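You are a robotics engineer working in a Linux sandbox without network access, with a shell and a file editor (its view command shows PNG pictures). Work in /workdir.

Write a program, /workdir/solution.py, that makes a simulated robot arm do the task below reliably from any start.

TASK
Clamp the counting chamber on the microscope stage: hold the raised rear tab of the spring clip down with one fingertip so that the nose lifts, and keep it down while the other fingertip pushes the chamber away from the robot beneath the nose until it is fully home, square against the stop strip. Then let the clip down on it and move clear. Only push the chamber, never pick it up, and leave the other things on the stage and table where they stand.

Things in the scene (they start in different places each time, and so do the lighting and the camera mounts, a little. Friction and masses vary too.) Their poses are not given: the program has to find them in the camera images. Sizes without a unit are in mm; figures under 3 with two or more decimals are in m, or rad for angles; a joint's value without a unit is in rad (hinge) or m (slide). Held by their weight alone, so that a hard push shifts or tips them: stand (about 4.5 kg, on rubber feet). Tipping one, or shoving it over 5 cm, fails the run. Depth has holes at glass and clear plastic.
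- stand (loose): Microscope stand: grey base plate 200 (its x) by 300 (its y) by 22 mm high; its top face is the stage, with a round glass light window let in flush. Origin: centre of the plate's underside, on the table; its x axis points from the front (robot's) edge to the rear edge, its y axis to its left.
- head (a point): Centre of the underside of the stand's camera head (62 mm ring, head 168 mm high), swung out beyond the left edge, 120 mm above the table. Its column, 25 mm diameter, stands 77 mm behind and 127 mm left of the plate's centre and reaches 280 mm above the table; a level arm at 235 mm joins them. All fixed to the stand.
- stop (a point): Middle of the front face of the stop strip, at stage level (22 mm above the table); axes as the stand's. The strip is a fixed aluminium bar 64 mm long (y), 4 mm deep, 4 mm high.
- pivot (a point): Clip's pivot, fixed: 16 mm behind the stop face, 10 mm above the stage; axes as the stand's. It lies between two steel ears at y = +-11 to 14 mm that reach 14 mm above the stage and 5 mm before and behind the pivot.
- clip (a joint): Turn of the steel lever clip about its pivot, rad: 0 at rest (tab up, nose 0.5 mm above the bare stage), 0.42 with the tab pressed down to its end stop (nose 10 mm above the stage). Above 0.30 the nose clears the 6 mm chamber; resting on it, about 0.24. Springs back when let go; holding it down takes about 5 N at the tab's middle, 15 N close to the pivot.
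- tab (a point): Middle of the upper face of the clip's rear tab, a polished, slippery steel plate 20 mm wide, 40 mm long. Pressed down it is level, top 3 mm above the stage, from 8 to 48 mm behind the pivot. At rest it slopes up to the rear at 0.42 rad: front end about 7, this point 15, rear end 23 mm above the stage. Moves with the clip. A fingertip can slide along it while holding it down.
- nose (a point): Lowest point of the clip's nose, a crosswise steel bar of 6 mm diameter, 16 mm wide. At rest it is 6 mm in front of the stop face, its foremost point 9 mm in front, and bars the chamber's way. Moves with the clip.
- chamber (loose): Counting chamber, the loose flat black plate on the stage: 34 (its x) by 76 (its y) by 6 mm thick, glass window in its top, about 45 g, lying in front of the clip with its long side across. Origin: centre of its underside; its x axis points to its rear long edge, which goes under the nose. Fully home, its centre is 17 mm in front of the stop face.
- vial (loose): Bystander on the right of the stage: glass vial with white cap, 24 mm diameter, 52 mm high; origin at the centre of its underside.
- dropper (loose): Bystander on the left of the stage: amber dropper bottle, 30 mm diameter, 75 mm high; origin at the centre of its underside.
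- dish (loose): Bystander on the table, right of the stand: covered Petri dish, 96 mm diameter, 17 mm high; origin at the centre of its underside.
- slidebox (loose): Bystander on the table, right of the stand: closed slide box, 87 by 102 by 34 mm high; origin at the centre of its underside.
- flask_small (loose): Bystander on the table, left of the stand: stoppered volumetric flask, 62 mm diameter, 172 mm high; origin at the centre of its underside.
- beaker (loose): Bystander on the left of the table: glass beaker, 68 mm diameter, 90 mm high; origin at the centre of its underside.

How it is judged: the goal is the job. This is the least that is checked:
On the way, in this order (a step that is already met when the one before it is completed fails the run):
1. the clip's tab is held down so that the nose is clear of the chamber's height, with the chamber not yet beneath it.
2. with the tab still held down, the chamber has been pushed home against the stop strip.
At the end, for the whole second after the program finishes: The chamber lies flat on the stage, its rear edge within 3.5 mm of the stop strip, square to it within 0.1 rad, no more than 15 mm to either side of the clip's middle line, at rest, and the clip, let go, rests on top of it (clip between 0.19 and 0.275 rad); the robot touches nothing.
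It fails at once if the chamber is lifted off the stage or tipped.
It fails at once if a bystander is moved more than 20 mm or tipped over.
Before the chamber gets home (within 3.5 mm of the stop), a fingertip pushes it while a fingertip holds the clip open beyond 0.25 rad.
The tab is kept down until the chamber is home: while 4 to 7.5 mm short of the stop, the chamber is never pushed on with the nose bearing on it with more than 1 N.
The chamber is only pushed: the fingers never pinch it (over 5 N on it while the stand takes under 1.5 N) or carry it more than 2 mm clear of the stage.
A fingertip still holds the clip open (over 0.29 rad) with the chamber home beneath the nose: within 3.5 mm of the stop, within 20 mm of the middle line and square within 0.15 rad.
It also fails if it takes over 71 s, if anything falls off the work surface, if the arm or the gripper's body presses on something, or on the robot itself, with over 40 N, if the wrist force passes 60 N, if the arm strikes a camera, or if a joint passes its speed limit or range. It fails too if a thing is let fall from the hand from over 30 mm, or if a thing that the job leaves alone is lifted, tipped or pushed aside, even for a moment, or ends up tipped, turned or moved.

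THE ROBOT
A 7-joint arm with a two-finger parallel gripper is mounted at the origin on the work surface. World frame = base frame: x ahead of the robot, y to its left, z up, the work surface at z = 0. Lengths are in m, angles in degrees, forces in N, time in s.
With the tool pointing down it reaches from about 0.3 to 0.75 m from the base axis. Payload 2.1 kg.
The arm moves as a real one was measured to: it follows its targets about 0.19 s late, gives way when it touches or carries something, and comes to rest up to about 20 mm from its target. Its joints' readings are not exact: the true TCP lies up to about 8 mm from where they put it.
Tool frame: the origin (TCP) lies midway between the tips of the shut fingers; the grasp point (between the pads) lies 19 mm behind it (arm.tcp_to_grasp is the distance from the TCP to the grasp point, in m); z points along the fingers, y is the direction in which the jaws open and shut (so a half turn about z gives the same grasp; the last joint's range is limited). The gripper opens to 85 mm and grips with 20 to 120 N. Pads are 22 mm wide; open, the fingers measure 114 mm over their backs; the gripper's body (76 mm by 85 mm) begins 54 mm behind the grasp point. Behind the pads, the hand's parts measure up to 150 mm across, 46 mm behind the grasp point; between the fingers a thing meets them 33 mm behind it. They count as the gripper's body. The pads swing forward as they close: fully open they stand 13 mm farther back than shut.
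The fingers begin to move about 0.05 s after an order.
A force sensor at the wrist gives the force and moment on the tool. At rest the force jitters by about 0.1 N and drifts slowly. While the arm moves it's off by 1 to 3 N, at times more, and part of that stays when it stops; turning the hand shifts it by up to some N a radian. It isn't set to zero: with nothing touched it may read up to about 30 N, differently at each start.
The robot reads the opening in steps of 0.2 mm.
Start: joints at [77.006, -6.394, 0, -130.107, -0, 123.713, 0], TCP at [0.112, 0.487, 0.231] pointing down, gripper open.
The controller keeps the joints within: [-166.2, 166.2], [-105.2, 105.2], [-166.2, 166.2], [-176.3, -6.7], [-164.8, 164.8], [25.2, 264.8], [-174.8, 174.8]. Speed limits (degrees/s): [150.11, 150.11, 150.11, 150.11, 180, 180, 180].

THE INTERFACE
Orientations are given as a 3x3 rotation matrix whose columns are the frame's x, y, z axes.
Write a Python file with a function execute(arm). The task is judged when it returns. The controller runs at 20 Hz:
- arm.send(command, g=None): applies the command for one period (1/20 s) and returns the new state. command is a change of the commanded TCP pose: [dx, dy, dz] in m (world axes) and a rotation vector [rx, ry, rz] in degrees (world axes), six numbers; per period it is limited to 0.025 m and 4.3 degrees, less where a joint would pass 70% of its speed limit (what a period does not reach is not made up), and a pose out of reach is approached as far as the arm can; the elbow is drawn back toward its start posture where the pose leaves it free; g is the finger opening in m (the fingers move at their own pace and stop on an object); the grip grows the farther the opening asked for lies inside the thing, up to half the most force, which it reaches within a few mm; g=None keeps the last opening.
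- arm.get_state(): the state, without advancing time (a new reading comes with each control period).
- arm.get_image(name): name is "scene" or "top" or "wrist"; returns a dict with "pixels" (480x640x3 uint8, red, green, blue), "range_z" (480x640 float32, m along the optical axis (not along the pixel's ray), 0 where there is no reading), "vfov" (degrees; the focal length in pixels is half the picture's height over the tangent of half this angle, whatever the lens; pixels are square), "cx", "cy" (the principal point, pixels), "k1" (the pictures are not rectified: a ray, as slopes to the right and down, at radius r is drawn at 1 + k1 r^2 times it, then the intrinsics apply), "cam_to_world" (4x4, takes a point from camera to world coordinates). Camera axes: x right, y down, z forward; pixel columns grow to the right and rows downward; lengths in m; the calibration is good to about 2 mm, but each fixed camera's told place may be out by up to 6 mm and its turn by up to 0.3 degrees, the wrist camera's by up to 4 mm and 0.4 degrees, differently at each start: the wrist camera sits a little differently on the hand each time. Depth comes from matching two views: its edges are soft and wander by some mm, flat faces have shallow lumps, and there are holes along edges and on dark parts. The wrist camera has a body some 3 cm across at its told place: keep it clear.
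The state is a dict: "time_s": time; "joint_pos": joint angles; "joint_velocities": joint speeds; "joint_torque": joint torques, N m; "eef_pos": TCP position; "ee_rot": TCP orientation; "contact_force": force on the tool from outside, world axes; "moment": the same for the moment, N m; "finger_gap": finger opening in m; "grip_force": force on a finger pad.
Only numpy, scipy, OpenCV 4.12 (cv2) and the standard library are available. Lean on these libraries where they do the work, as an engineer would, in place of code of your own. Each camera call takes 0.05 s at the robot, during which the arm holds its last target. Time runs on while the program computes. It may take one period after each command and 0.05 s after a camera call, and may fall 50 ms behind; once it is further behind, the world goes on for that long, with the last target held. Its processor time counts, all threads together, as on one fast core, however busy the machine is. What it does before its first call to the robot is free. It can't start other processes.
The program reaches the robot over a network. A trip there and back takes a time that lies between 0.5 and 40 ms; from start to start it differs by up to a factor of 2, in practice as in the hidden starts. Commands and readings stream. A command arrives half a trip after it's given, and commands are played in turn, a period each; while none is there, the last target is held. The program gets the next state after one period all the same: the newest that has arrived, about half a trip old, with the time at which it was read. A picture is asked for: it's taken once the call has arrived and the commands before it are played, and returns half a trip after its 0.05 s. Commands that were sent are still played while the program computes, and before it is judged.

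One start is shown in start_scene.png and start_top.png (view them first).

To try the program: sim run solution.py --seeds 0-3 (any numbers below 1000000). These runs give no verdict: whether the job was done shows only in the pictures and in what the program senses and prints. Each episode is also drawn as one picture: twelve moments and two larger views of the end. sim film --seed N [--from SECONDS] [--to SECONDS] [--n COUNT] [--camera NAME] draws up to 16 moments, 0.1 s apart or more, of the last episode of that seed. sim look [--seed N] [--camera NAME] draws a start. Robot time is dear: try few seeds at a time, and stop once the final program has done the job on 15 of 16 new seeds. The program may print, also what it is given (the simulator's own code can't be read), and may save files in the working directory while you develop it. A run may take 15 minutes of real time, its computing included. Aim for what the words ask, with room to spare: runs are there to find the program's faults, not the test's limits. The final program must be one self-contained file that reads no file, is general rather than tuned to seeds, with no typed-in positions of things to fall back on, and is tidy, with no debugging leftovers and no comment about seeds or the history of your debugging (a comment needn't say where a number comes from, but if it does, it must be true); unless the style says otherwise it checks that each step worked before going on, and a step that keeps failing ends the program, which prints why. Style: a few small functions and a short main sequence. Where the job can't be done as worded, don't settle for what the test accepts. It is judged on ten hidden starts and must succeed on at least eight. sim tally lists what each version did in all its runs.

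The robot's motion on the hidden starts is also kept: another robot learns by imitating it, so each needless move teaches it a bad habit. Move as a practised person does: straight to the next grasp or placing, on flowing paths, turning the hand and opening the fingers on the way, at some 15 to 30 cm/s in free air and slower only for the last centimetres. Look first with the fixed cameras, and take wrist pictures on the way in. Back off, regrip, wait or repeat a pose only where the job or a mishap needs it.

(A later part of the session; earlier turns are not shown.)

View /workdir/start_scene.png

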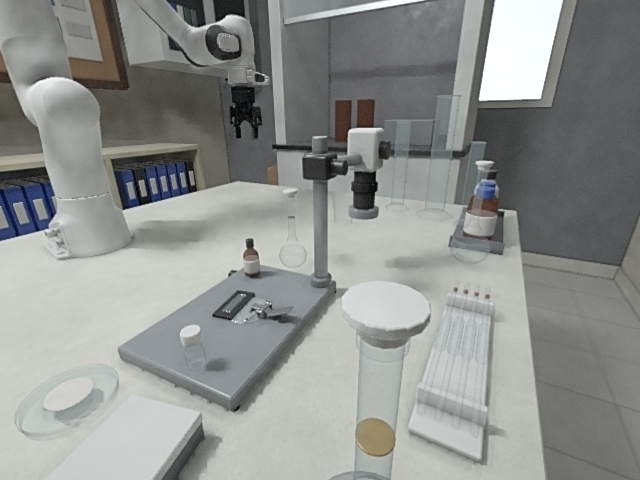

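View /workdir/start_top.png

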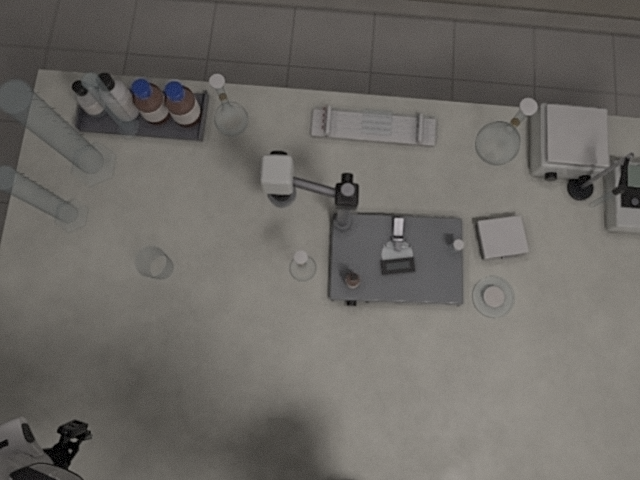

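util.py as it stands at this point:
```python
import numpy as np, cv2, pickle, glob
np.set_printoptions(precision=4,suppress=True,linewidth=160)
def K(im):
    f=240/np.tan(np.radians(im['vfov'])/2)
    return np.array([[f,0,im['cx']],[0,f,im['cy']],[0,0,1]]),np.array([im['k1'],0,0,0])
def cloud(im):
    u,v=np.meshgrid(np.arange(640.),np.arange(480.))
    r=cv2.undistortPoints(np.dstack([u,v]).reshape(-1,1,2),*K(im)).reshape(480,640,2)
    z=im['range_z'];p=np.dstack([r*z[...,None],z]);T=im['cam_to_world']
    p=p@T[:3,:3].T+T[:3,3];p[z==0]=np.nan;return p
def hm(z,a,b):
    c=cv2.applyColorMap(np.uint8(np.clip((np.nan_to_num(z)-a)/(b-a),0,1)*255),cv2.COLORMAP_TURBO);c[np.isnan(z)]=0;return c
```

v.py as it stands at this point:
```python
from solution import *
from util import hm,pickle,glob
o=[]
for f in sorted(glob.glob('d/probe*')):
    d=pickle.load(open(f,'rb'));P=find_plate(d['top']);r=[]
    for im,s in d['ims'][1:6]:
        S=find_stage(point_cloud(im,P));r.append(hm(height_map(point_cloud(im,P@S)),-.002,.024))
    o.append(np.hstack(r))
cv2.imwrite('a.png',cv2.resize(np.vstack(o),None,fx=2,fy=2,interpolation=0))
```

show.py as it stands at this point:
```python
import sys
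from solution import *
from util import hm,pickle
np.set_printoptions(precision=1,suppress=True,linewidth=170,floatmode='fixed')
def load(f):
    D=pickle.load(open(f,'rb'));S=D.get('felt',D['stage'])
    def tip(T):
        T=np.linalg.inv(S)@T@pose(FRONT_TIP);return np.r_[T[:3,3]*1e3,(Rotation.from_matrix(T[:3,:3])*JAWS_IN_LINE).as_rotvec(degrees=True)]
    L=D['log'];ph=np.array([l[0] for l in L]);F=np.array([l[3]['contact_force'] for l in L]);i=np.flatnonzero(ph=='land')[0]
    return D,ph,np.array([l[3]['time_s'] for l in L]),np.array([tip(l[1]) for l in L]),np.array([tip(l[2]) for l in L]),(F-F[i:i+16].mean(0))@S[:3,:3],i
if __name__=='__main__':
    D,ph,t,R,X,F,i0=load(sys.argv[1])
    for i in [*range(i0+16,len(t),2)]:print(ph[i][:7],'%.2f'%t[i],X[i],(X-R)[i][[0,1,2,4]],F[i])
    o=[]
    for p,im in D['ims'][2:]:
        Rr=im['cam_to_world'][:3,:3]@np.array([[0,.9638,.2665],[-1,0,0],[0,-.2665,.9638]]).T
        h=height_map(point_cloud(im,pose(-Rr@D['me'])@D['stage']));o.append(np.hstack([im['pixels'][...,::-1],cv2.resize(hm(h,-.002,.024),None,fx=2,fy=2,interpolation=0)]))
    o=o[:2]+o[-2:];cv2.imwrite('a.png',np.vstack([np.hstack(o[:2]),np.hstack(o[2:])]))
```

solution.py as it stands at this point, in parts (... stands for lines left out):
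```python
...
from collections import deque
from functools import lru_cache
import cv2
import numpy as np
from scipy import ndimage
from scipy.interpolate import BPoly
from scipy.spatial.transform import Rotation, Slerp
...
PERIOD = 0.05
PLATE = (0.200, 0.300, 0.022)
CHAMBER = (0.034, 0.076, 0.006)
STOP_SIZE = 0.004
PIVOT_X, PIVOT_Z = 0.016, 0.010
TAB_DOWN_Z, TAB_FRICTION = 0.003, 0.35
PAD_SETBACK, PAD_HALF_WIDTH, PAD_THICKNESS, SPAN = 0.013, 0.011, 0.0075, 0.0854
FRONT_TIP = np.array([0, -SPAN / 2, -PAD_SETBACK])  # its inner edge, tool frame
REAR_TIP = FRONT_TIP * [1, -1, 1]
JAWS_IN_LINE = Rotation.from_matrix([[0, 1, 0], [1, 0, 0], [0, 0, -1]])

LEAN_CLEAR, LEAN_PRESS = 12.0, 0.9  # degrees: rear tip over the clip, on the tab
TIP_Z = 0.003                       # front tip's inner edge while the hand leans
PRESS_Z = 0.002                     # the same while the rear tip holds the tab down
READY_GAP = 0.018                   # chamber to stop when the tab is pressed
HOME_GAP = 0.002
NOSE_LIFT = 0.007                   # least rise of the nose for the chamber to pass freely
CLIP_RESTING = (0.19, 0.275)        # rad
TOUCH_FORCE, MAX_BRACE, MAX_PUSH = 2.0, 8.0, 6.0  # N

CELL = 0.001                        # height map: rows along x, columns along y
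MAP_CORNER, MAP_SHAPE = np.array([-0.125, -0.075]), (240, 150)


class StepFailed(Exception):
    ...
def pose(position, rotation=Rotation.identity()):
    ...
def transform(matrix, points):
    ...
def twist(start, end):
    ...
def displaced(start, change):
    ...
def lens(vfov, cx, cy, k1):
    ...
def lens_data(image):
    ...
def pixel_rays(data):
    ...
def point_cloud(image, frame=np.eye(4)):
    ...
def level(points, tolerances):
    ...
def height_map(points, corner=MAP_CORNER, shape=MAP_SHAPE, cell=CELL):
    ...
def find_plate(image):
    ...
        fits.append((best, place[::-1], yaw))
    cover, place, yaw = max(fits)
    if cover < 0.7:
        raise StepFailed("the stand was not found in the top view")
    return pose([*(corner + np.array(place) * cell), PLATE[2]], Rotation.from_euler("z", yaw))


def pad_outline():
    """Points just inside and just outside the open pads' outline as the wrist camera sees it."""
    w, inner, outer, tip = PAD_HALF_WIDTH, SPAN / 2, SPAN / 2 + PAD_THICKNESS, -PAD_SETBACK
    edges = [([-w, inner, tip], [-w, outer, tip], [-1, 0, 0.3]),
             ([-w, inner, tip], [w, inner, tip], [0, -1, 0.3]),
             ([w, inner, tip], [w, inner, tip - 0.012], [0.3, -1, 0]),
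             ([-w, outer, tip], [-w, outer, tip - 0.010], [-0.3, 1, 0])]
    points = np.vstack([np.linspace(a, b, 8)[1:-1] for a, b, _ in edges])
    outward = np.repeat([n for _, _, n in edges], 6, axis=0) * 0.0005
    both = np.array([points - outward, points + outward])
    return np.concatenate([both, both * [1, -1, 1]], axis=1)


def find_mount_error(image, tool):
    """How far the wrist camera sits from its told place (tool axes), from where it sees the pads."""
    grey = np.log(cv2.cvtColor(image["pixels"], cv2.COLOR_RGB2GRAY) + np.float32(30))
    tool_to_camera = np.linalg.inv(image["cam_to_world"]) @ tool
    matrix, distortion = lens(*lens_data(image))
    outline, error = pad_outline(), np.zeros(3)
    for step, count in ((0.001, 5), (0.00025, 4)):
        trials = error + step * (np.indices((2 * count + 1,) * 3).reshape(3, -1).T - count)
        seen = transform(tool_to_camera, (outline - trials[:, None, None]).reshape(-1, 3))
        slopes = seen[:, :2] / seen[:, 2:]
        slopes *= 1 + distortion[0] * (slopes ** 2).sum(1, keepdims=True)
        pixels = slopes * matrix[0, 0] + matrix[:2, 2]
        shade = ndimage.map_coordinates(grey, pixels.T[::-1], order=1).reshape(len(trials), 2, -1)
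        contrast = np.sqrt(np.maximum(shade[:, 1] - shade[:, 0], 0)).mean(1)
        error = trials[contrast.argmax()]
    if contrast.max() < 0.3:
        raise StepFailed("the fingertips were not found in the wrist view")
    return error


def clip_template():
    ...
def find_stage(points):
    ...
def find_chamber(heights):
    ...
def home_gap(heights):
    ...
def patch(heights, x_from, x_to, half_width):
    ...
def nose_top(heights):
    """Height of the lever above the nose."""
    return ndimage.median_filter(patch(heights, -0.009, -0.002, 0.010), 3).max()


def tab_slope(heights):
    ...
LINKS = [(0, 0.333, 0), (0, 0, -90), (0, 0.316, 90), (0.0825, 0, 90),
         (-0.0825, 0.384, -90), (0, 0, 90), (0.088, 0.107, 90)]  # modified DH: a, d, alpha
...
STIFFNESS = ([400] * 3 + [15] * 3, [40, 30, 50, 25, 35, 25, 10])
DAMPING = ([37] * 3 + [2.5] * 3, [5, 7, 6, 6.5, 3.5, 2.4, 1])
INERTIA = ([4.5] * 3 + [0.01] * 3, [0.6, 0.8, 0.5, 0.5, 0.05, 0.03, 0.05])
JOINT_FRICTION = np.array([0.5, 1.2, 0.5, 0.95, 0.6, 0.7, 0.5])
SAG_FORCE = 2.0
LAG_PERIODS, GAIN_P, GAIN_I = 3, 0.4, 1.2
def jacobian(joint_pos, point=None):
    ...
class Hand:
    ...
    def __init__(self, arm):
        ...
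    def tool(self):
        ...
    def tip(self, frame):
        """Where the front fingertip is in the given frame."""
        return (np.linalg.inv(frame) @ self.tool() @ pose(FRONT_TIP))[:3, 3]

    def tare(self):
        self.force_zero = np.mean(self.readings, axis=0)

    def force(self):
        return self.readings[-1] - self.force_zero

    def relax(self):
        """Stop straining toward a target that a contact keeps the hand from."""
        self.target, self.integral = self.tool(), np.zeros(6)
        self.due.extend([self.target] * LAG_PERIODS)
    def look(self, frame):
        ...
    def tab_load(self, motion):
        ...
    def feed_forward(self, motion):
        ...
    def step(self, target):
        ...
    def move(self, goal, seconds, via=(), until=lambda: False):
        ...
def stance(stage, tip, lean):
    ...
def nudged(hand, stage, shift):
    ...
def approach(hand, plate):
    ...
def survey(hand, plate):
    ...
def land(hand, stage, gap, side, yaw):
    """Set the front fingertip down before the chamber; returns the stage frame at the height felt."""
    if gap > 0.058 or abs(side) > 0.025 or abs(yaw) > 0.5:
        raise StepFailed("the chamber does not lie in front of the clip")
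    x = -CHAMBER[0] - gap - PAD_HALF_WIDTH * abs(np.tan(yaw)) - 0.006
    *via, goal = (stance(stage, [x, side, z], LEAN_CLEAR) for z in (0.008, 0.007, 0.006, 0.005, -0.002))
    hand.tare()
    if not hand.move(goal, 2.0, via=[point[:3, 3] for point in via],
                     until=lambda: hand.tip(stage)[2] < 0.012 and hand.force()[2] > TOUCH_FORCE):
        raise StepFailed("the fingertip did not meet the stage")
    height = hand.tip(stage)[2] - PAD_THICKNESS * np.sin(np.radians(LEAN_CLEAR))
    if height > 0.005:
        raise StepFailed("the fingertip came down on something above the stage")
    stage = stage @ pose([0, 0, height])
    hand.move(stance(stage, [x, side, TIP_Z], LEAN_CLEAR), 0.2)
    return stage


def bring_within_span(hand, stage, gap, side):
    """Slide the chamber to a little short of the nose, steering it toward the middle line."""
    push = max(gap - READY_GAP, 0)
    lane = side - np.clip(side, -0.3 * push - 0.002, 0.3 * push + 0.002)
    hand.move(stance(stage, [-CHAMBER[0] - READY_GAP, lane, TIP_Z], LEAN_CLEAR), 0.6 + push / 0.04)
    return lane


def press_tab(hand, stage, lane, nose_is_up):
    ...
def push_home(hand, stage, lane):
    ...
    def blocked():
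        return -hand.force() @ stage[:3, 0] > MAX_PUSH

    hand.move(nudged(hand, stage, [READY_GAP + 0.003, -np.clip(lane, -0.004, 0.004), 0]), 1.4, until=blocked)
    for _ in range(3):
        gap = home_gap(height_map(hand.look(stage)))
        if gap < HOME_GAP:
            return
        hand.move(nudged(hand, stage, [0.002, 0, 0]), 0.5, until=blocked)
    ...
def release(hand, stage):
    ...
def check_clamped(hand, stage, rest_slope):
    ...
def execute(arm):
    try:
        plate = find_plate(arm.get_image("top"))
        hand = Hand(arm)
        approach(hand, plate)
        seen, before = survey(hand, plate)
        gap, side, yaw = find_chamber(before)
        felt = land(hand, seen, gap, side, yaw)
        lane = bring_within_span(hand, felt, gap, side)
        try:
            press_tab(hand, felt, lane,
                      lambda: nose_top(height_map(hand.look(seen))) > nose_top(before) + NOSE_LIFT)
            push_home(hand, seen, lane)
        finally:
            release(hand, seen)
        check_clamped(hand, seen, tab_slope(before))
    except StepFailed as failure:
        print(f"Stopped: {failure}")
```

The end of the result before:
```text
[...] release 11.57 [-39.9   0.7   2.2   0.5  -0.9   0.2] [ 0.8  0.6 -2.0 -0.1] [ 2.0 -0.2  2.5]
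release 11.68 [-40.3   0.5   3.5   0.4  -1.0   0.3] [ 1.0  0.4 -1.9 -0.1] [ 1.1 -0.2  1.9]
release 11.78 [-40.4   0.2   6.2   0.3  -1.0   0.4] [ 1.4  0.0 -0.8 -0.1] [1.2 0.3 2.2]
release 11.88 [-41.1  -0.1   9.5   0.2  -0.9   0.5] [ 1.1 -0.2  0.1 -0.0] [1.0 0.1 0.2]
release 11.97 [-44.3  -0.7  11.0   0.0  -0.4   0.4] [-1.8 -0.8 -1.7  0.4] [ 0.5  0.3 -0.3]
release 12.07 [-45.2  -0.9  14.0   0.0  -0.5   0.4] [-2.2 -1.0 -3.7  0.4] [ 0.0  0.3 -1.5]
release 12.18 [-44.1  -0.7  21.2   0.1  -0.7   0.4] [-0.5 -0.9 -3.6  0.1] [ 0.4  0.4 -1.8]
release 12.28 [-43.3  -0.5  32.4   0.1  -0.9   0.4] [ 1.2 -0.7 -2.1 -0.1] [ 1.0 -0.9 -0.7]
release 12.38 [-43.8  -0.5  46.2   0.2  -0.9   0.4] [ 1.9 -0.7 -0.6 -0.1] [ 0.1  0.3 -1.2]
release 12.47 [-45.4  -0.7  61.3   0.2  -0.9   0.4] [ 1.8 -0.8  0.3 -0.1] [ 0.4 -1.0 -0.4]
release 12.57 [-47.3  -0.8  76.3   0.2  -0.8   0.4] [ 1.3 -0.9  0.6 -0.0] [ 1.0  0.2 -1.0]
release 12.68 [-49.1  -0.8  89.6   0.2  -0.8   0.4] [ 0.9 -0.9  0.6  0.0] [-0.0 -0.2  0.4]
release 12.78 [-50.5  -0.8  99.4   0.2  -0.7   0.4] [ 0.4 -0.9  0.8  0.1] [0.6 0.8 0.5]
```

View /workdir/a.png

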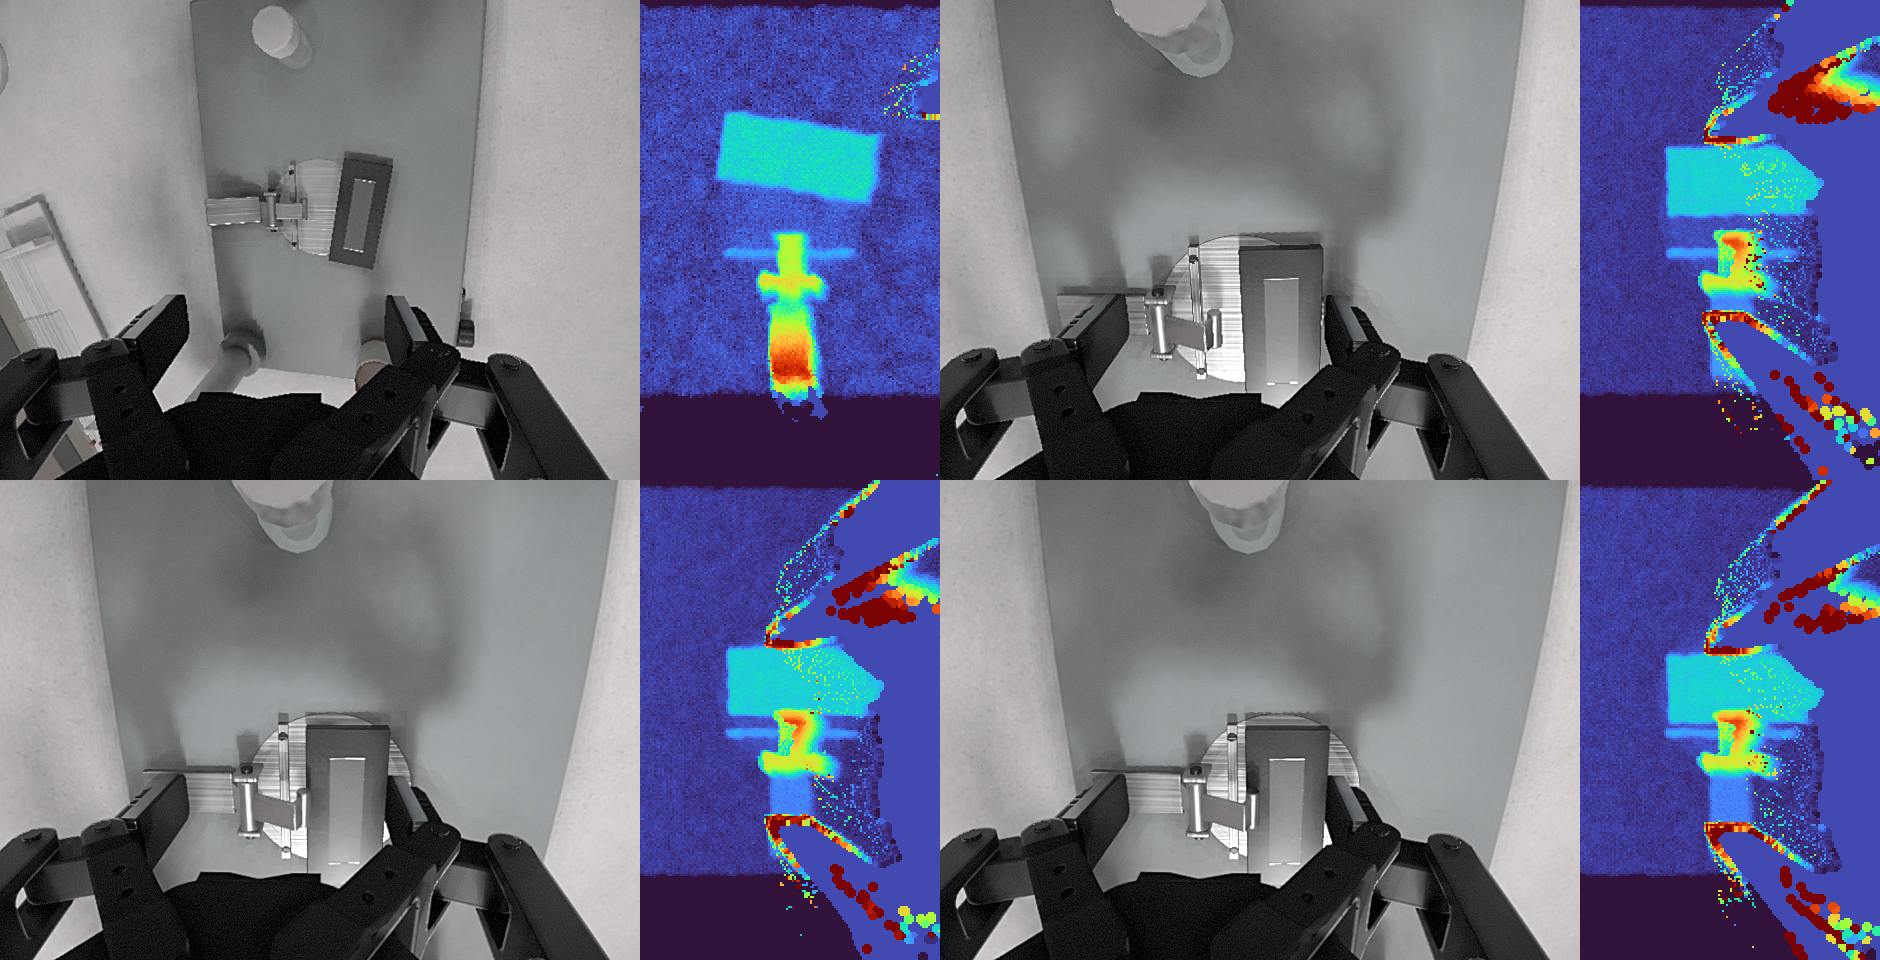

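```bash
cd /workdir; cat > v.py <<'E'
from solution import *
from util import hm,pickle,glob
o=[]
for f in sorted(glob.glob('d/run*')):
    D=pickle.load(open(f,'rb'));im=D['ims'][1][1];T=D['log'][0][1];e=find_mount_error(im,T);print(f,e*1e3,D['me']*1e3,D['log'][0][3]['finger_gap'])
    p=transform(np.linalg.inv(im['cam_to_world'])@T,(pad_outline()-e).reshape(-1,3));uv=cv2.projectPoints(p,np.zeros(3),np.zeros(3),*lens(*lens_data(im)))[0][:,0]
    c=cv2.resize(im['pixels'][275:355,120:460,::-1],None,fx=4,fy=4,interpolation=0)
    for u,v in uv:cv2.circle(c,(int((u-119.5)*4),int((v-274.5)*4)),1,(0,0,255),-1)
    o.append(c)
cv2.imwrite('b.png',np.vstack(o[:6]))
E
python3 v.py; python3 show.py d/run_315775.pkl | grep -E "push|rel"
```

View /workdir/b.png

View /workdir/a.png

```text
d/run_314719.pkl [-3.   -3.    2.25] [-3.   -3.    2.25] 0.085417
d/run_315775.pkl [-0.75 -0.25 -1.75] [-0.75 -0.25 -1.75] 0.085417
d/run_326148.pkl [-4.75  0.25  0.5 ] [-4.75  0.25  0.5 ] 0.085417
d/run_332225.pkl [-3.5  1.   3. ] [-3.5  1.   3. ] 0.085417
d/run_339178.pkl [-4.75 -4.   -4.75] [-4.75 -4.   -4.75] 0.085417
push_ho 8.23 [-53.6  -1.0   2.4  -0.2  -0.9   0.0] [-0.6 -1.0  0.4  0.0] [-0.1  0.0  5.6]
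push_ho 8.33 [-53.4  -1.0   2.5  -0.2  -0.9  -0.0] [-0.5 -1.0  0.5  0.0] [-2.5  0.1  6.4]
push_ho 8.43 [-53.4  -1.0   2.6  -0.2  -0.8  -0.0] [-1.0 -1.0  0.6  0.1] [-3.2 -0.4  6.7]
push_ho 8.53 [-53.2  -0.9   2.5  -0.2  -0.6  -0.0] [-2.0 -0.9  0.5  0.3] [-4.1 -0.7  7.1]
push_ho 8.63 [-52.0  -0.7   2.4  -0.1  -0.6  -0.0] [-2.2 -0.7  0.4  0.3] [-3.7 -0.9  6.6]
push_ho 8.73 [-49.9  -0.5   2.0  -0.1  -0.7  -0.0] [-2.0 -0.5  0.0  0.2] [-3.6 -0.4  7.1]
push_ho 8.83 [-47.3  -0.2   1.9  -0.0  -0.7  -0.0] [-1.5 -0.2 -0.1  0.2] [-3.1  0.2  6.1]
push_ho 8.93 [-44.5   0.0   1.9   0.0  -0.8  -0.1] [-0.9  0.0 -0.1  0.1] [-2.2  0.2  5.6]
push_ho 9.03 [-41.9   0.2   1.7   0.0  -0.8  -0.1] [-0.6  0.2 -0.3  0.1] [-3.4 -0.2  8.0]
push_ho 9.13 [-39.6   0.3   1.8   0.1  -0.8  -0.1] [-0.5  0.3 -0.2  0.1] [-2.0 -0.3  6.3]
push_ho 9.23 [-37.7   0.5   1.8   0.1  -0.8  -0.1] [-0.6  0.5 -0.2  0.1] [-1.6 -0.3  4.7]
push_ho 9.33 [-35.9   0.5   1.6   0.1  -0.8  -0.1] [-0.6  0.5 -0.4  0.1] [-3.8 -0.1  8.7]
push_ho 9.43 [-35.6   0.5   2.0   0.1  -0.6  -0.1] [-1.8  0.5  0.0  0.3] [-4.0  0.0  5.6]
push_ho 9.53 [-35.5   0.5   2.1   0.1  -0.5  -0.1] [-2.9  0.5  0.1  0.4] [-4.7 -0.6  7.5]
push_ho 9.63 [-35.6   0.5   2.1   0.1  -0.5  -0.1] [-3.5  0.5  0.1  0.4] [-4.7 -0.1  8.5]
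release 9.80 [-35.6   0.5   2.2   0.1  -0.4  -0.1] [-0.1  0.0  0.0  0.0] [-3.5 -0.8  8.2]
release 9.90 [-36.1   0.5   2.0   0.2  -0.4  -0.1] [-0.2  0.0 -0.1  0.1] [ 1.2 -0.9  8.7]
release 10.00 [-36.0   0.6   2.0   0.2  -0.4  -0.1] [ 0.4  0.1 -0.1  0.0] [ 2.2 -0.9  7.0]
release 10.10 [-36.1   0.6   1.7   0.3  -0.6  -0.1] [ 1.3  0.1 -0.6 -0.2] [ 2.8 -0.1  6.2]
release 10.20 [-36.4   0.6   1.6   0.3  -0.7  -0.1] [ 2.0  0.1 -1.1 -0.3] [2.8 0.2 6.3]
release 10.30 [-37.3   0.6   1.8   0.3  -0.7  -0.1] [ 1.9  0.1 -1.5 -0.3] [ 2.0 -0.0  4.4]
release 10.40 [-38.7   0.5   2.1   0.3  -0.6  -0.1] [ 1.4  0.1 -2.1 -0.2] [1.3 0.5 3.4]
release 10.50 [-39.6   0.5   2.9   0.3  -0.6  -0.1] [ 1.0 -0.0 -2.4 -0.2] [ 1.0 -0.5  2.8]
release 10.60 [-40.1   0.4   5.3   0.3  -0.5  -0.1] [ 1.0 -0.1 -1.7 -0.1] [ 1.3 -0.5  2.4]
release 10.70 [-40.3   0.4   8.9   0.3  -0.5  -0.1] [ 1.2 -0.0 -0.4 -0.1] [ 1.1 -0.2  2.0]
release 10.80 [-42.5   0.0  11.8   0.2  -0.2  -0.1] [-0.7 -0.5 -0.9  0.3] [ 0.5 -0.5  0.2]
release 10.90 [-43.8  -0.3  15.1   0.2  -0.1  -0.1] [-1.5 -0.8 -2.6  0.3] [-0.8 -0.2 -0.4]
release 11.00 [-43.0  -0.2  22.2   0.2  -0.4  -0.1] [-0.0 -0.7 -2.6  0.1] [ 0.4  0.9 -0.1]
release 11.10 [-42.6   0.0  33.1   0.2  -0.5  -0.1] [ 1.3 -0.5 -1.4 -0.1] [-0.3  0.5 -0.2]
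release 11.20 [-43.4   0.1  46.7   0.3  -0.5  -0.1] [ 1.7 -0.4 -0.1 -0.1] [ 0.1 -0.3 -0.3]
release 11.30 [-45.0   0.1  61.6   0.3  -0.5  -0.1] [ 1.5 -0.4  0.7 -0.0] [-0.0 -0.2  0.2]
release 11.40 [-46.7   0.2  76.6   0.3  -0.4  -0.1] [ 1.2 -0.3  0.9  0.0] [-0.4  0.8  0.2]
release 11.50 [-48.2   0.1  90.0   0.3  -0.4  -0.1] [ 1.1 -0.3  1.0  0.0] [1.3 0.4 0.1]
release 11.60 [-49.4   0.0  99.7   0.3  -0.4  -0.2] [ 0.8 -0.5  1.1  0.1] [-0.2  0.1  0.7]
```

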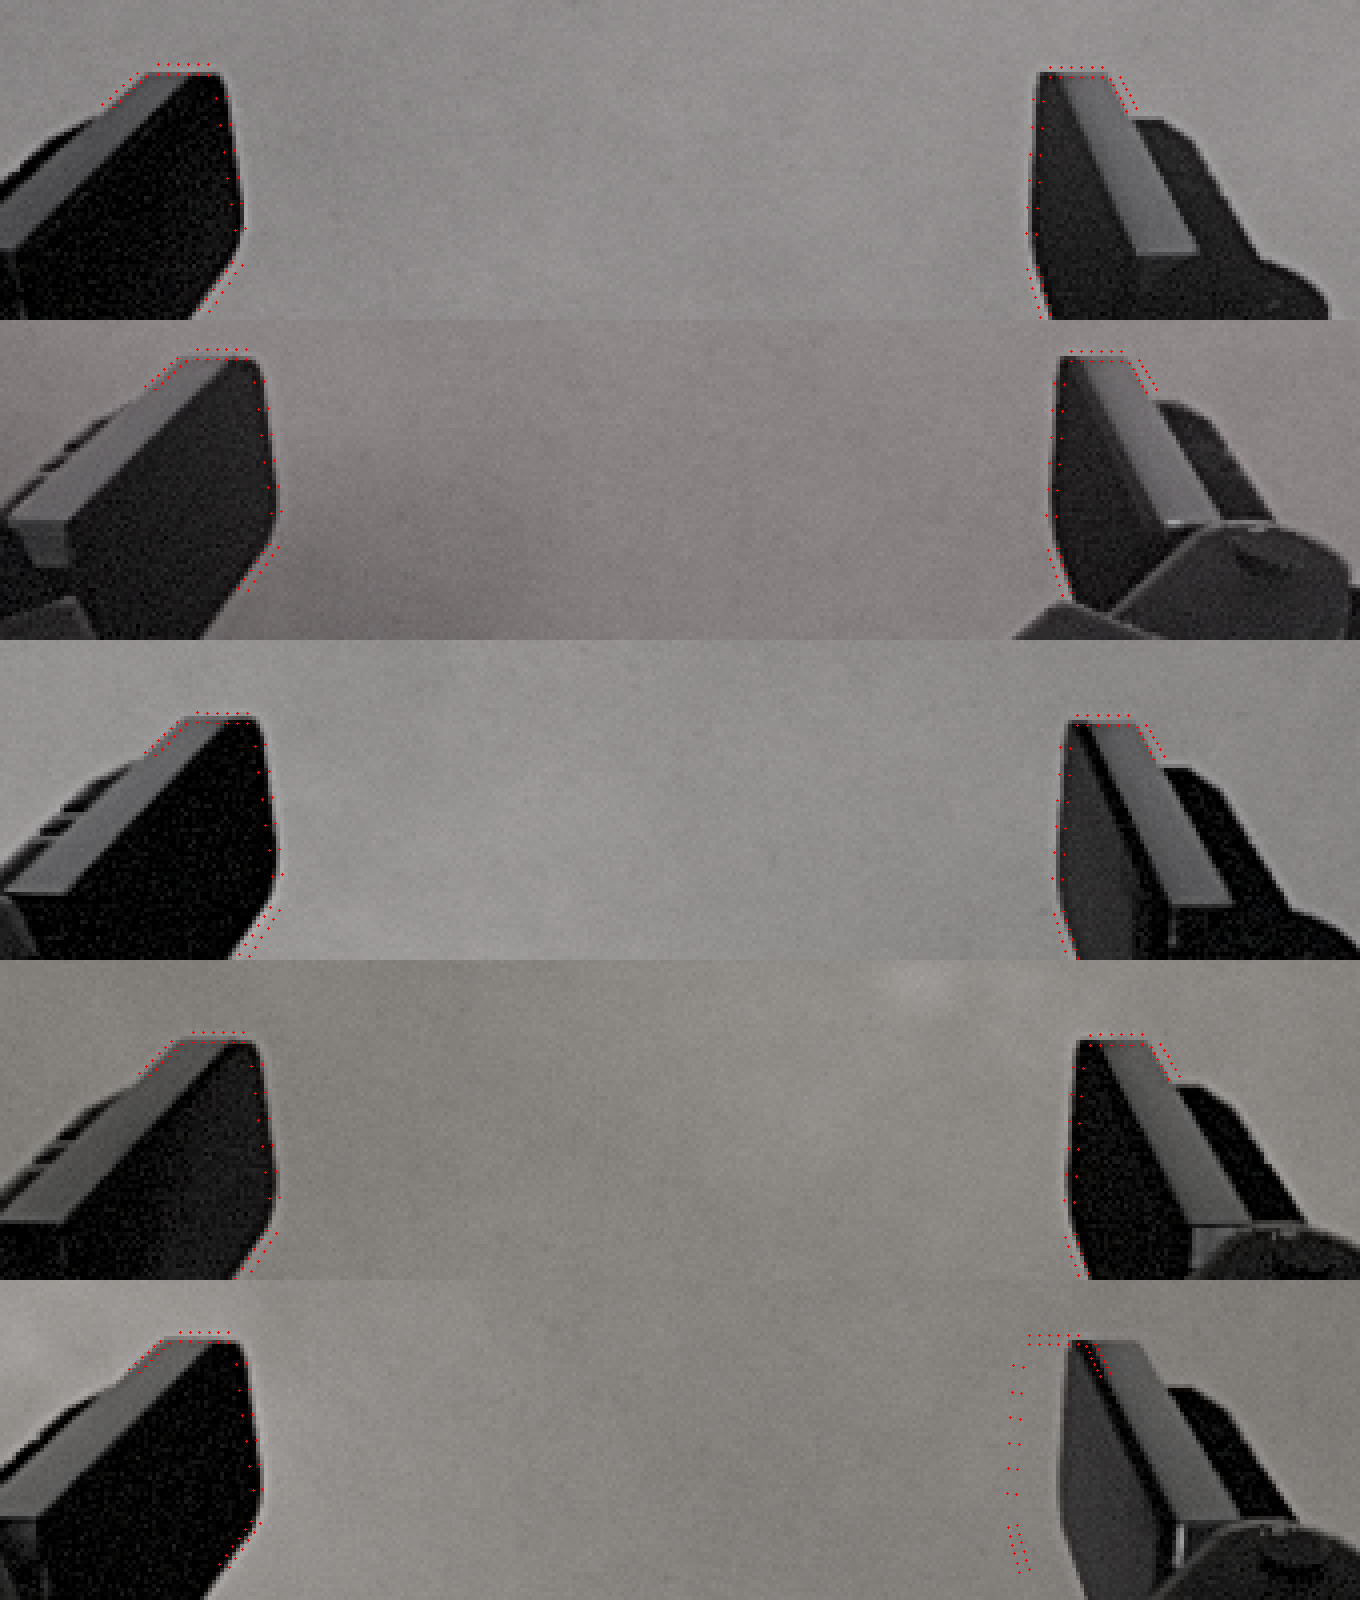

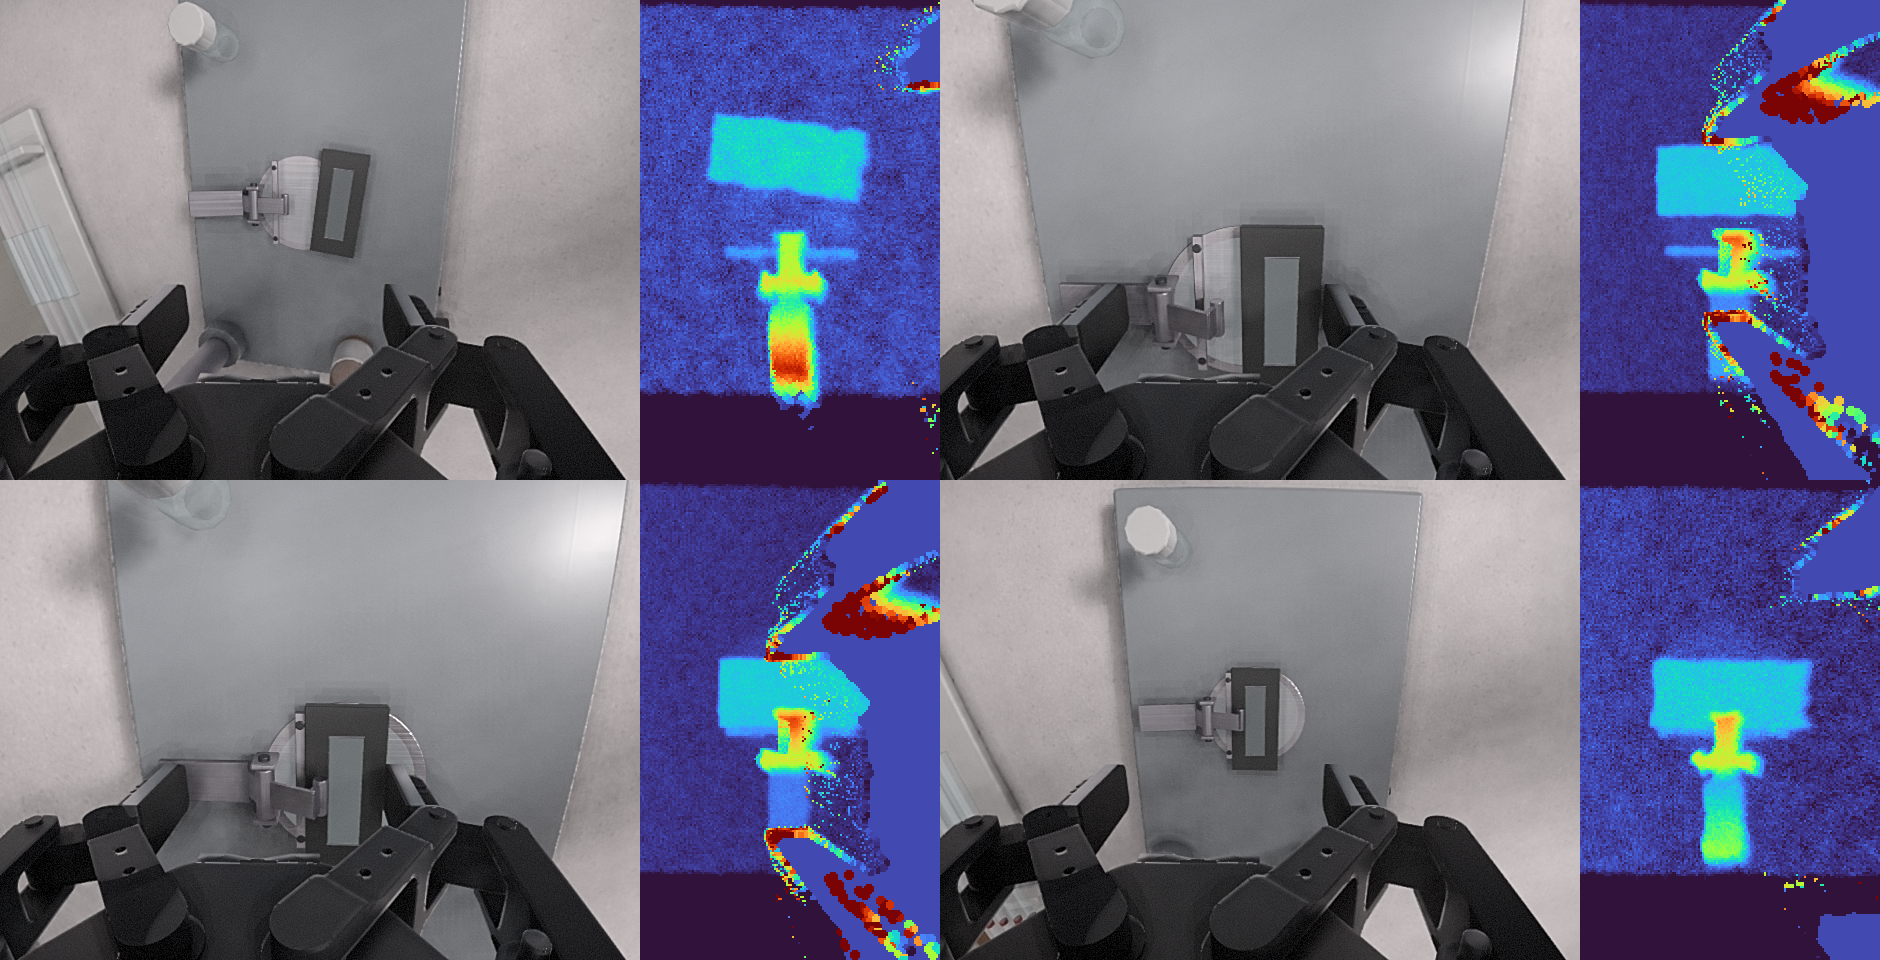

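```bash
cd /workdir; python3 - <<'E'
s=open('solution.py').read()
def rep(a,b):
    global s
    assert a in s,a
    s=s.replace(a,b)
rep('def pad_outline():','def pad_outline(margin):')
rep('axis=0) * 0.0005','axis=0) * margin')
rep('''tip - 0.012], [0.3, -1, 0]),
             ([-w, outer, tip], [-w, outer, tip - 0.010], [-0.3, 1, 0])]''','''tip - 0.012], [0.3, -1, 0])]''')
rep('outline, error = pad_outline(), np.zeros(3)','error = np.zeros(3)')
rep('for step, count in ((0.001, 5), (0.00025, 4)):','for step, count, margin in ((0.001, 6, 0.0012), (0.00025, 7, 0.0005)):')
rep('(outline - trials','(pad_outline(margin) - trials')
rep('reshape(len(trials), 2, -1)','reshape(len(trials), 2, 2, -1)')
rep('0)).mean(1)\n','0)).mean(2).min(1)  # of the worse pad\n')
rep('return ndimage.median_filter(patch(heights, -0.009, -0.002, 0.010), 3).max()','return np.percentile(patch(heights, -0.008, -0.004, 0.005), 70)')
rep('''    def force(self):
        return self.readings[-1] - self.force_zero''','''    def force(self, periods=1):
        return np.mean(list(self.readings)[-periods:], axis=0) - self.force_zero''')
rep('-hand.force() @','-hand.force(periods=4) @')
rep('2.0, 8.0, 6.0','2.0, 8.0, 9.0')
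rep('[0.002, 0, 0]), 0.5,','[min(gap, 0.006) + 0.001, 0, 0]), 0.7,')
rep('12.0, 0.9 ','12.0, 1.2 ')
rep('0.005, -0.002))','0.005, -0.004))');rep('goal, 2.0, via','goal, 2.2, via')
rep('NOSE_LIFT = 0.007 ','NOSE_LIFT = 0.0065')
open('solution.py','w').write(s)
E
cat > v2.py <<'E'
import solution
from solution import *
from util import hm,pickle,glob
def tool(s):return pose(s['eef_pos'],Rotation.from_matrix(s['ee_rot']))
for sp in(.0854,.0846):
  solution.SPAN=sp
  for f in sorted(glob.glob('d/run*')):
    D=pickle.load(open(f,'rb'));im0=D['ims'][1][1];C=np.linalg.inv(im0['cam_to_world'])@D['log'][0][1]
    print(f,[(find_mount_error(im,im['cam_to_world']@C)*1e3).round(2).tolist() for p,im in D['ims'][1:4]],[round(1e3*float(nose_top(height_map(point_cloud(im,pose(-(im['cam_to_world']@C)[:3,:3]@D['me'])@D['stage'])))),1) for p,im in D['ims'][2:]])
for f in sorted(glob.glob('d/start*')):
    d=pickle.load(open(f,'rb'));print(find_mount_error(d['wrist'],tool(d['s']))*1e3)
E
python3 v2.py
```

```text
d/run_314719.pkl [[-2.0, -3.25, 4.75], [-1.25, -3.0, 1.25], [-1.75, -3.0, 0.75]] [11.6, 19.5, 20.0, 19.9, 19.9, 16.4]
d/run_315775.pkl [[-0.5, -0.5, -2.25], [1.0, -0.25, -2.5], [-0.25, -0.25, -2.0]] [11.5, 18.4, 18.8, 15.6]
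d/run_326148.pkl [[-5.0, 0.25, 0.0], [-5.0, 0.25, -0.25], [-2.25, 0.5, 0.0]] [11.7, 18.4, 18.5, 18.5, 18.5]
d/run_332225.pkl [[-2.0, 1.25, 2.75], [-2.0, 1.0, 2.25], [-1.5, 1.25, 2.5]] [11.5, 19.0, 19.7, 19.4]
d/run_339178.pkl [[-0.75, -0.25, 3.75], [-0.5, 0.5, 4.75]] [11.6]
d/run_314719.pkl [[-1.25, -2.75, 2.25], [-0.75, -2.75, 2.25], [-1.25, -3.0, 1.75]] [11.6, 19.5, 20.0, 19.9, 19.9, 16.4]
d/run_315775.pkl [[1.5, 0.0, -1.0], [1.5, 0.0, -1.5], [0.5, -0.25, -0.25]] [11.5, 18.4, 18.8, 15.6]
d/run_326148.pkl [[-4.25, 0.5, 1.25], [-4.5, 0.5, 1.0], [-2.25, 0.25, 0.25]] [11.7, 18.4, 18.5, 18.5, 18.5]
d/run_332225.pkl [[-1.75, 1.0, 3.25], [-1.5, 1.0, 3.0], [-1.25, 1.0, 2.75]] [11.5, 19.0, 19.7, 19.4]
d/run_339178.pkl [[-1.25, 0.25, 3.75], [-0.75, 1.0, 4.25]] [11.6]
[-1.25 -2.75  2.25]
[-4.25  0.5   1.25]
[-1.5  1.   3. ]
[-1.25  0.25  3.75]
```

```bash
cd /workdir; python3 - <<'E'
s=open('solution.py').read()
def rep(a,b):
    global s
    assert a in s,a
    s=s.replace(a,b)
rep('''tip - 0.012], [0.3, -1, 0])]''','''tip - 0.012], [0.3, -1, 0]),
             ([-w, outer, tip], [-w, outer, tip - 0.010], [-0.3, 1, 0])]''')
rep('''    grey = np.log(cv2.cvtColor(image["pixels"], cv2.COLOR_RGB2GRAY) + np.float32(30))
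''','''    grey = cv2.cvtColor(image["pixels"], cv2.COLOR_RGB2GRAY)
    grey = cv2.GaussianBlur(grey / np.median(grey), (0, 0), 1)
''')
rep('if contrast.max() < 0.3:','if contrast.max() < 0.25:')
open('solution.py','w').write(s)
E
sed -i 's/(.0854,.0846)/(.0854,)/' v2.py; python3 v2.py; sed 's/    return error$/    return np.r_[error,contrast.max()\/1e3]/' solution.py > s2.py; python3 -c "
from s2 import *;import pickle,glob
for f in sorted(glob.glob('d/run*')):
    D=pickle.load(open(f,'rb'));print(find_mount_error(D['ims'][1][1],D['log'][0][1])*1e3)"
```

```text
d/run_314719.pkl [[-3.25, -3.25, 1.75], [-3.25, -3.0, 1.5], [-1.0, -2.75, 1.5]] [11.6, 19.5, 20.0, 19.9, 19.9, 16.4]
d/run_315775.pkl [[-0.75, -0.5, -2.25], [-1.0, -0.25, -2.25], [0.0, -0.25, -1.25]] [11.5, 18.4, 18.8, 15.6]
d/run_326148.pkl [[-4.5, 0.0, 0.75], [-4.75, 0.0, 0.5], [-4.0, 0.0, -0.5]] [11.7, 18.4, 18.5, 18.5, 18.5]
d/run_332225.pkl [[-3.75, 0.75, 2.25], [-3.5, 0.75, 2.25], [-1.25, 1.25, 2.25]] [11.5, 19.0, 19.7, 19.4]
[-3.25       -3.25        1.75        0.60994541]
[-0.75       -0.5        -2.25        0.53360509]
[-4.5         0.          0.75        0.60786645]
[-3.75        0.75        2.25        0.62259994]
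[-1.5         0.          2.5         0.58141307]
Traceback (most recent call last):
  File "/workdir/v2.py", line 9, in <module>
    print(f,[(find_mount_error(im,im['cam_to_world']@C)*1e3).round(2).tolist() for p,im in D['ims'][1:4]],[round(1e3*float(nose_top(height_map(point_cloud(im,pose(-(im['cam_to_world']@C)[:3,:3]@D['me'])@D['stage'])))),1) for p,im in D['ims'][2:]])
              ~~~~~~~~~~~~~~~~^^^^^^^^^^^^^^^^^^^^^^^^^
  File "/workdir/solution.py", line 170, in find_mount_error
    raise StepFailed("the fingertips were not found in the wrist view")
solution.StepFailed: the fingertips were not found in the wrist view
```

```bash
cd /workdir; python3 - <<'E'
s=open('solution.py').read()
def rep(a,b):
    global s
    assert a in s,a
    s=s.replace(a,b)
rep('''        raise StepFailed("the fingertips were not found in the wrist view")
''','''        print("The pads are unclear in the wrist view; using the camera's told place.")
        return np.zeros(3)
''')
rep('NOSE_LIFT = 0.0065','NOSE_LIFT = 0.006 ')
open('solution.py','w').write(s)
E
cat > summ.py <<'E'
from show import *
import re
o=[];txt=open('out').read()
for seed,f in zip(re.findall(r'seed (\d+):',txt),re.findall(r'd/run.*pkl',txt)):
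    D,ph,t,R,X,F,i0=load(f);rear=X[:,2]-85.4*np.sin(np.radians(X[:,4]));b,p,h=(ph==n for n in('bring_within_span','press_tab','push_home'))
    rg=lambda v:'%.1f..%.1f'%(v.min(),v.max())
    if h.any():print(seed,'stage',D['stage'][:2,3]*100,'bring z',rg(X[b,2]),'F',rg(F[b,2]),'| press z',rg(X[p,2]),'| push z',rg(X[h,2]),'rear',rg(rear[h]),'y',rg(X[h,1]),'Fz',rg(F[h,2]),'Fx',rg(F[h,0]),'x',X[h,0][[0,-7,-4,-1]])
    im=D['ims'][-1][1];C=np.linalg.inv(D['ims'][1][1]['cam_to_world'])@D['log'][0][1]
    gx,gy=np.mgrid[.04:-.05:-.00025,.055:-.055:-.00025]
    P=transform(np.linalg.inv(im['cam_to_world'])@pose(-(im['cam_to_world']@C)[:3,:3]@D['me'])@D['stage'],np.c_[gx.ravel(),gy.ravel(),0*gx.ravel()+.005])
    uv=np.float32(cv2.projectPoints(P,np.zeros(3),np.zeros(3),*lens(*lens_data(im)))[0]).reshape(*gx.shape,2)
    c=cv2.remap(im['pixels'][...,::-1].copy(),uv,None,cv2.INTER_CUBIC);cv2.putText(c,seed,(5,25),0,.8,(0,255,255),2);o.append(c)
o+=[o[0]*0]*(-len(o)%4);cv2.imwrite('a.png',np.vstack([np.hstack(o[i:i+4]) for i in range(0,len(o),4)]))
E
cat solution.py dbg.py > t.py; sim run t.py --seeds 2,3,5,6 | tee out; python3 summ.py
```

View /workdir/a.png

```text
seed 2: ran (13.27 s, 0.06 s of it while the program computed)
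  peaks (forces smoothed over 0.04 s; joint_speed as a share of its limit): {'wrist_N': 10.03, 'joint_speed': 0.21}
  printed:
    find_mount_error [-4.5  0.2  0.8]; find_chamber [  30.3    3.5 -163.8]; felt 0.3; nose_top 18.2; nose_top 11.7; home_gap -0.3; home_gap 0.1; find_chamber [  0.8   4.  -24.2]; Chamber clamped: gap 0.1 mm, side 4.0 mm, yaw -0.024 rad, clip 0.246 rad
    d/run_326148.pkl
seed 3: ran (13.57 s, 0.07 s of it while the program computed)
  peaks (forces smoothed over 0.04 s; joint_speed as a share of its limit): {'wrist_N': 10.18, 'joint_speed': 0.27}
  printed:
    find_mount_error [-1.5  0.   2.5]; find_chamber [  41.6   -0.5 -164.6]; felt 0.2; nose_top 18.4; nose_top 11.6; home_gap 0.4; home_gap 0.8; find_chamber [  1.7   3.5 -37.1]; Chamber clamped: gap 0.8 mm, side 3.5 mm, yaw -0.037 rad, clip 0.239 rad
    d/run_339178.pkl
seed 5: ran (13.12 s, 0.07 s of it while the program computed)
  peaks (forces smoothed over 0.04 s; joint_speed as a share of its limit): {'wrist_N': 9.29, 'joint_speed': 0.22}
  printed:
    find_mount_error [ 1.8  0.5 -1. ]; find_chamber [  42.6   -1.  -157.6]; felt -0.1; nose_top 18.1; nose_top 11.6; home_gap -0.8; home_gap 0.2; find_chamber [  0.1   0.  -16.8]; Chamber clamped: gap 0.2 mm, side 0.0 mm, yaw -0.017 rad, clip 0.268 rad
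    d/run_324672.pkl
seed 6: ran (12.91 s, 0.07 s of it while the program computed)
  peaks (forces smoothed over 0.04 s; joint_speed as a share of its limit): {'wrist_N': 9.05, 'joint_speed': 0.28}
  printed:
    find_mount_error [-2.   0.5  3.3]; find_chamber [ 22.    2.5 -74.7]; felt 1.0; nose_top 19.3; nose_top 11.9; home_gap 1.0; home_gap 0.7; find_chamber [  1.4   1.5 -20.7]; Chamber clamped: gap 0.7 mm, side 1.5 mm, yaw -0.021 rad, clip 0.225 rad
    d/run_351839.pkl
seed 2 drawn, picture: /workdir/pics/film_17_2.png
seed 3 drawn, picture: /workdir/pics/film_17_3.png
seed 5 drawn, picture: /workdir/pics/film_17_5.png
seed 6 drawn, picture: /workdir/pics/film_17_6.png
4 run
2 stage [57.4 -7.5] bring z 1.7..4.0 F -0.9..3.3 | press z 1.9..4.1 | push z 1.9..2.6 rear 3.4..4.1 y -0.1..1.0 Fz 3.1..9.2 Fx -5.2..-0.5 x [-53.6 -36.5 -34.7 -34.8]
3 stage [56.3 -8.7] bring z 1.7..4.3 F -0.5..1.9 | press z 1.8..4.0 | push z 1.3..2.6 rear 2.9..4.2 y -1.0..0.1 Fz 3.7..10.2 Fx -6.5..-0.9 x [-53.6 -36.2 -35.4 -35.4]
5 stage [61.4  9.1] bring z 1.7..3.9 F -0.7..2.5 | press z 2.1..4.6 | push z 1.5..2.6 rear 3.1..4.4 y -1.9..1.0 Fz 3.2..9.5 Fx -5.3..-0.1 x [-52.7 -36.1 -35.0 -35.0]
6 stage [59.5 -5.6] bring z 1.8..3.8 F -0.6..0.3 | press z 1.4..4.3 | push z 1.2..2.5 rear 2.9..4.1 y -0.2..1.2 Fz 3.3..10.3 Fx -5.3..-0.5 x [-54.1 -35.7 -34.9 -35.0]
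```

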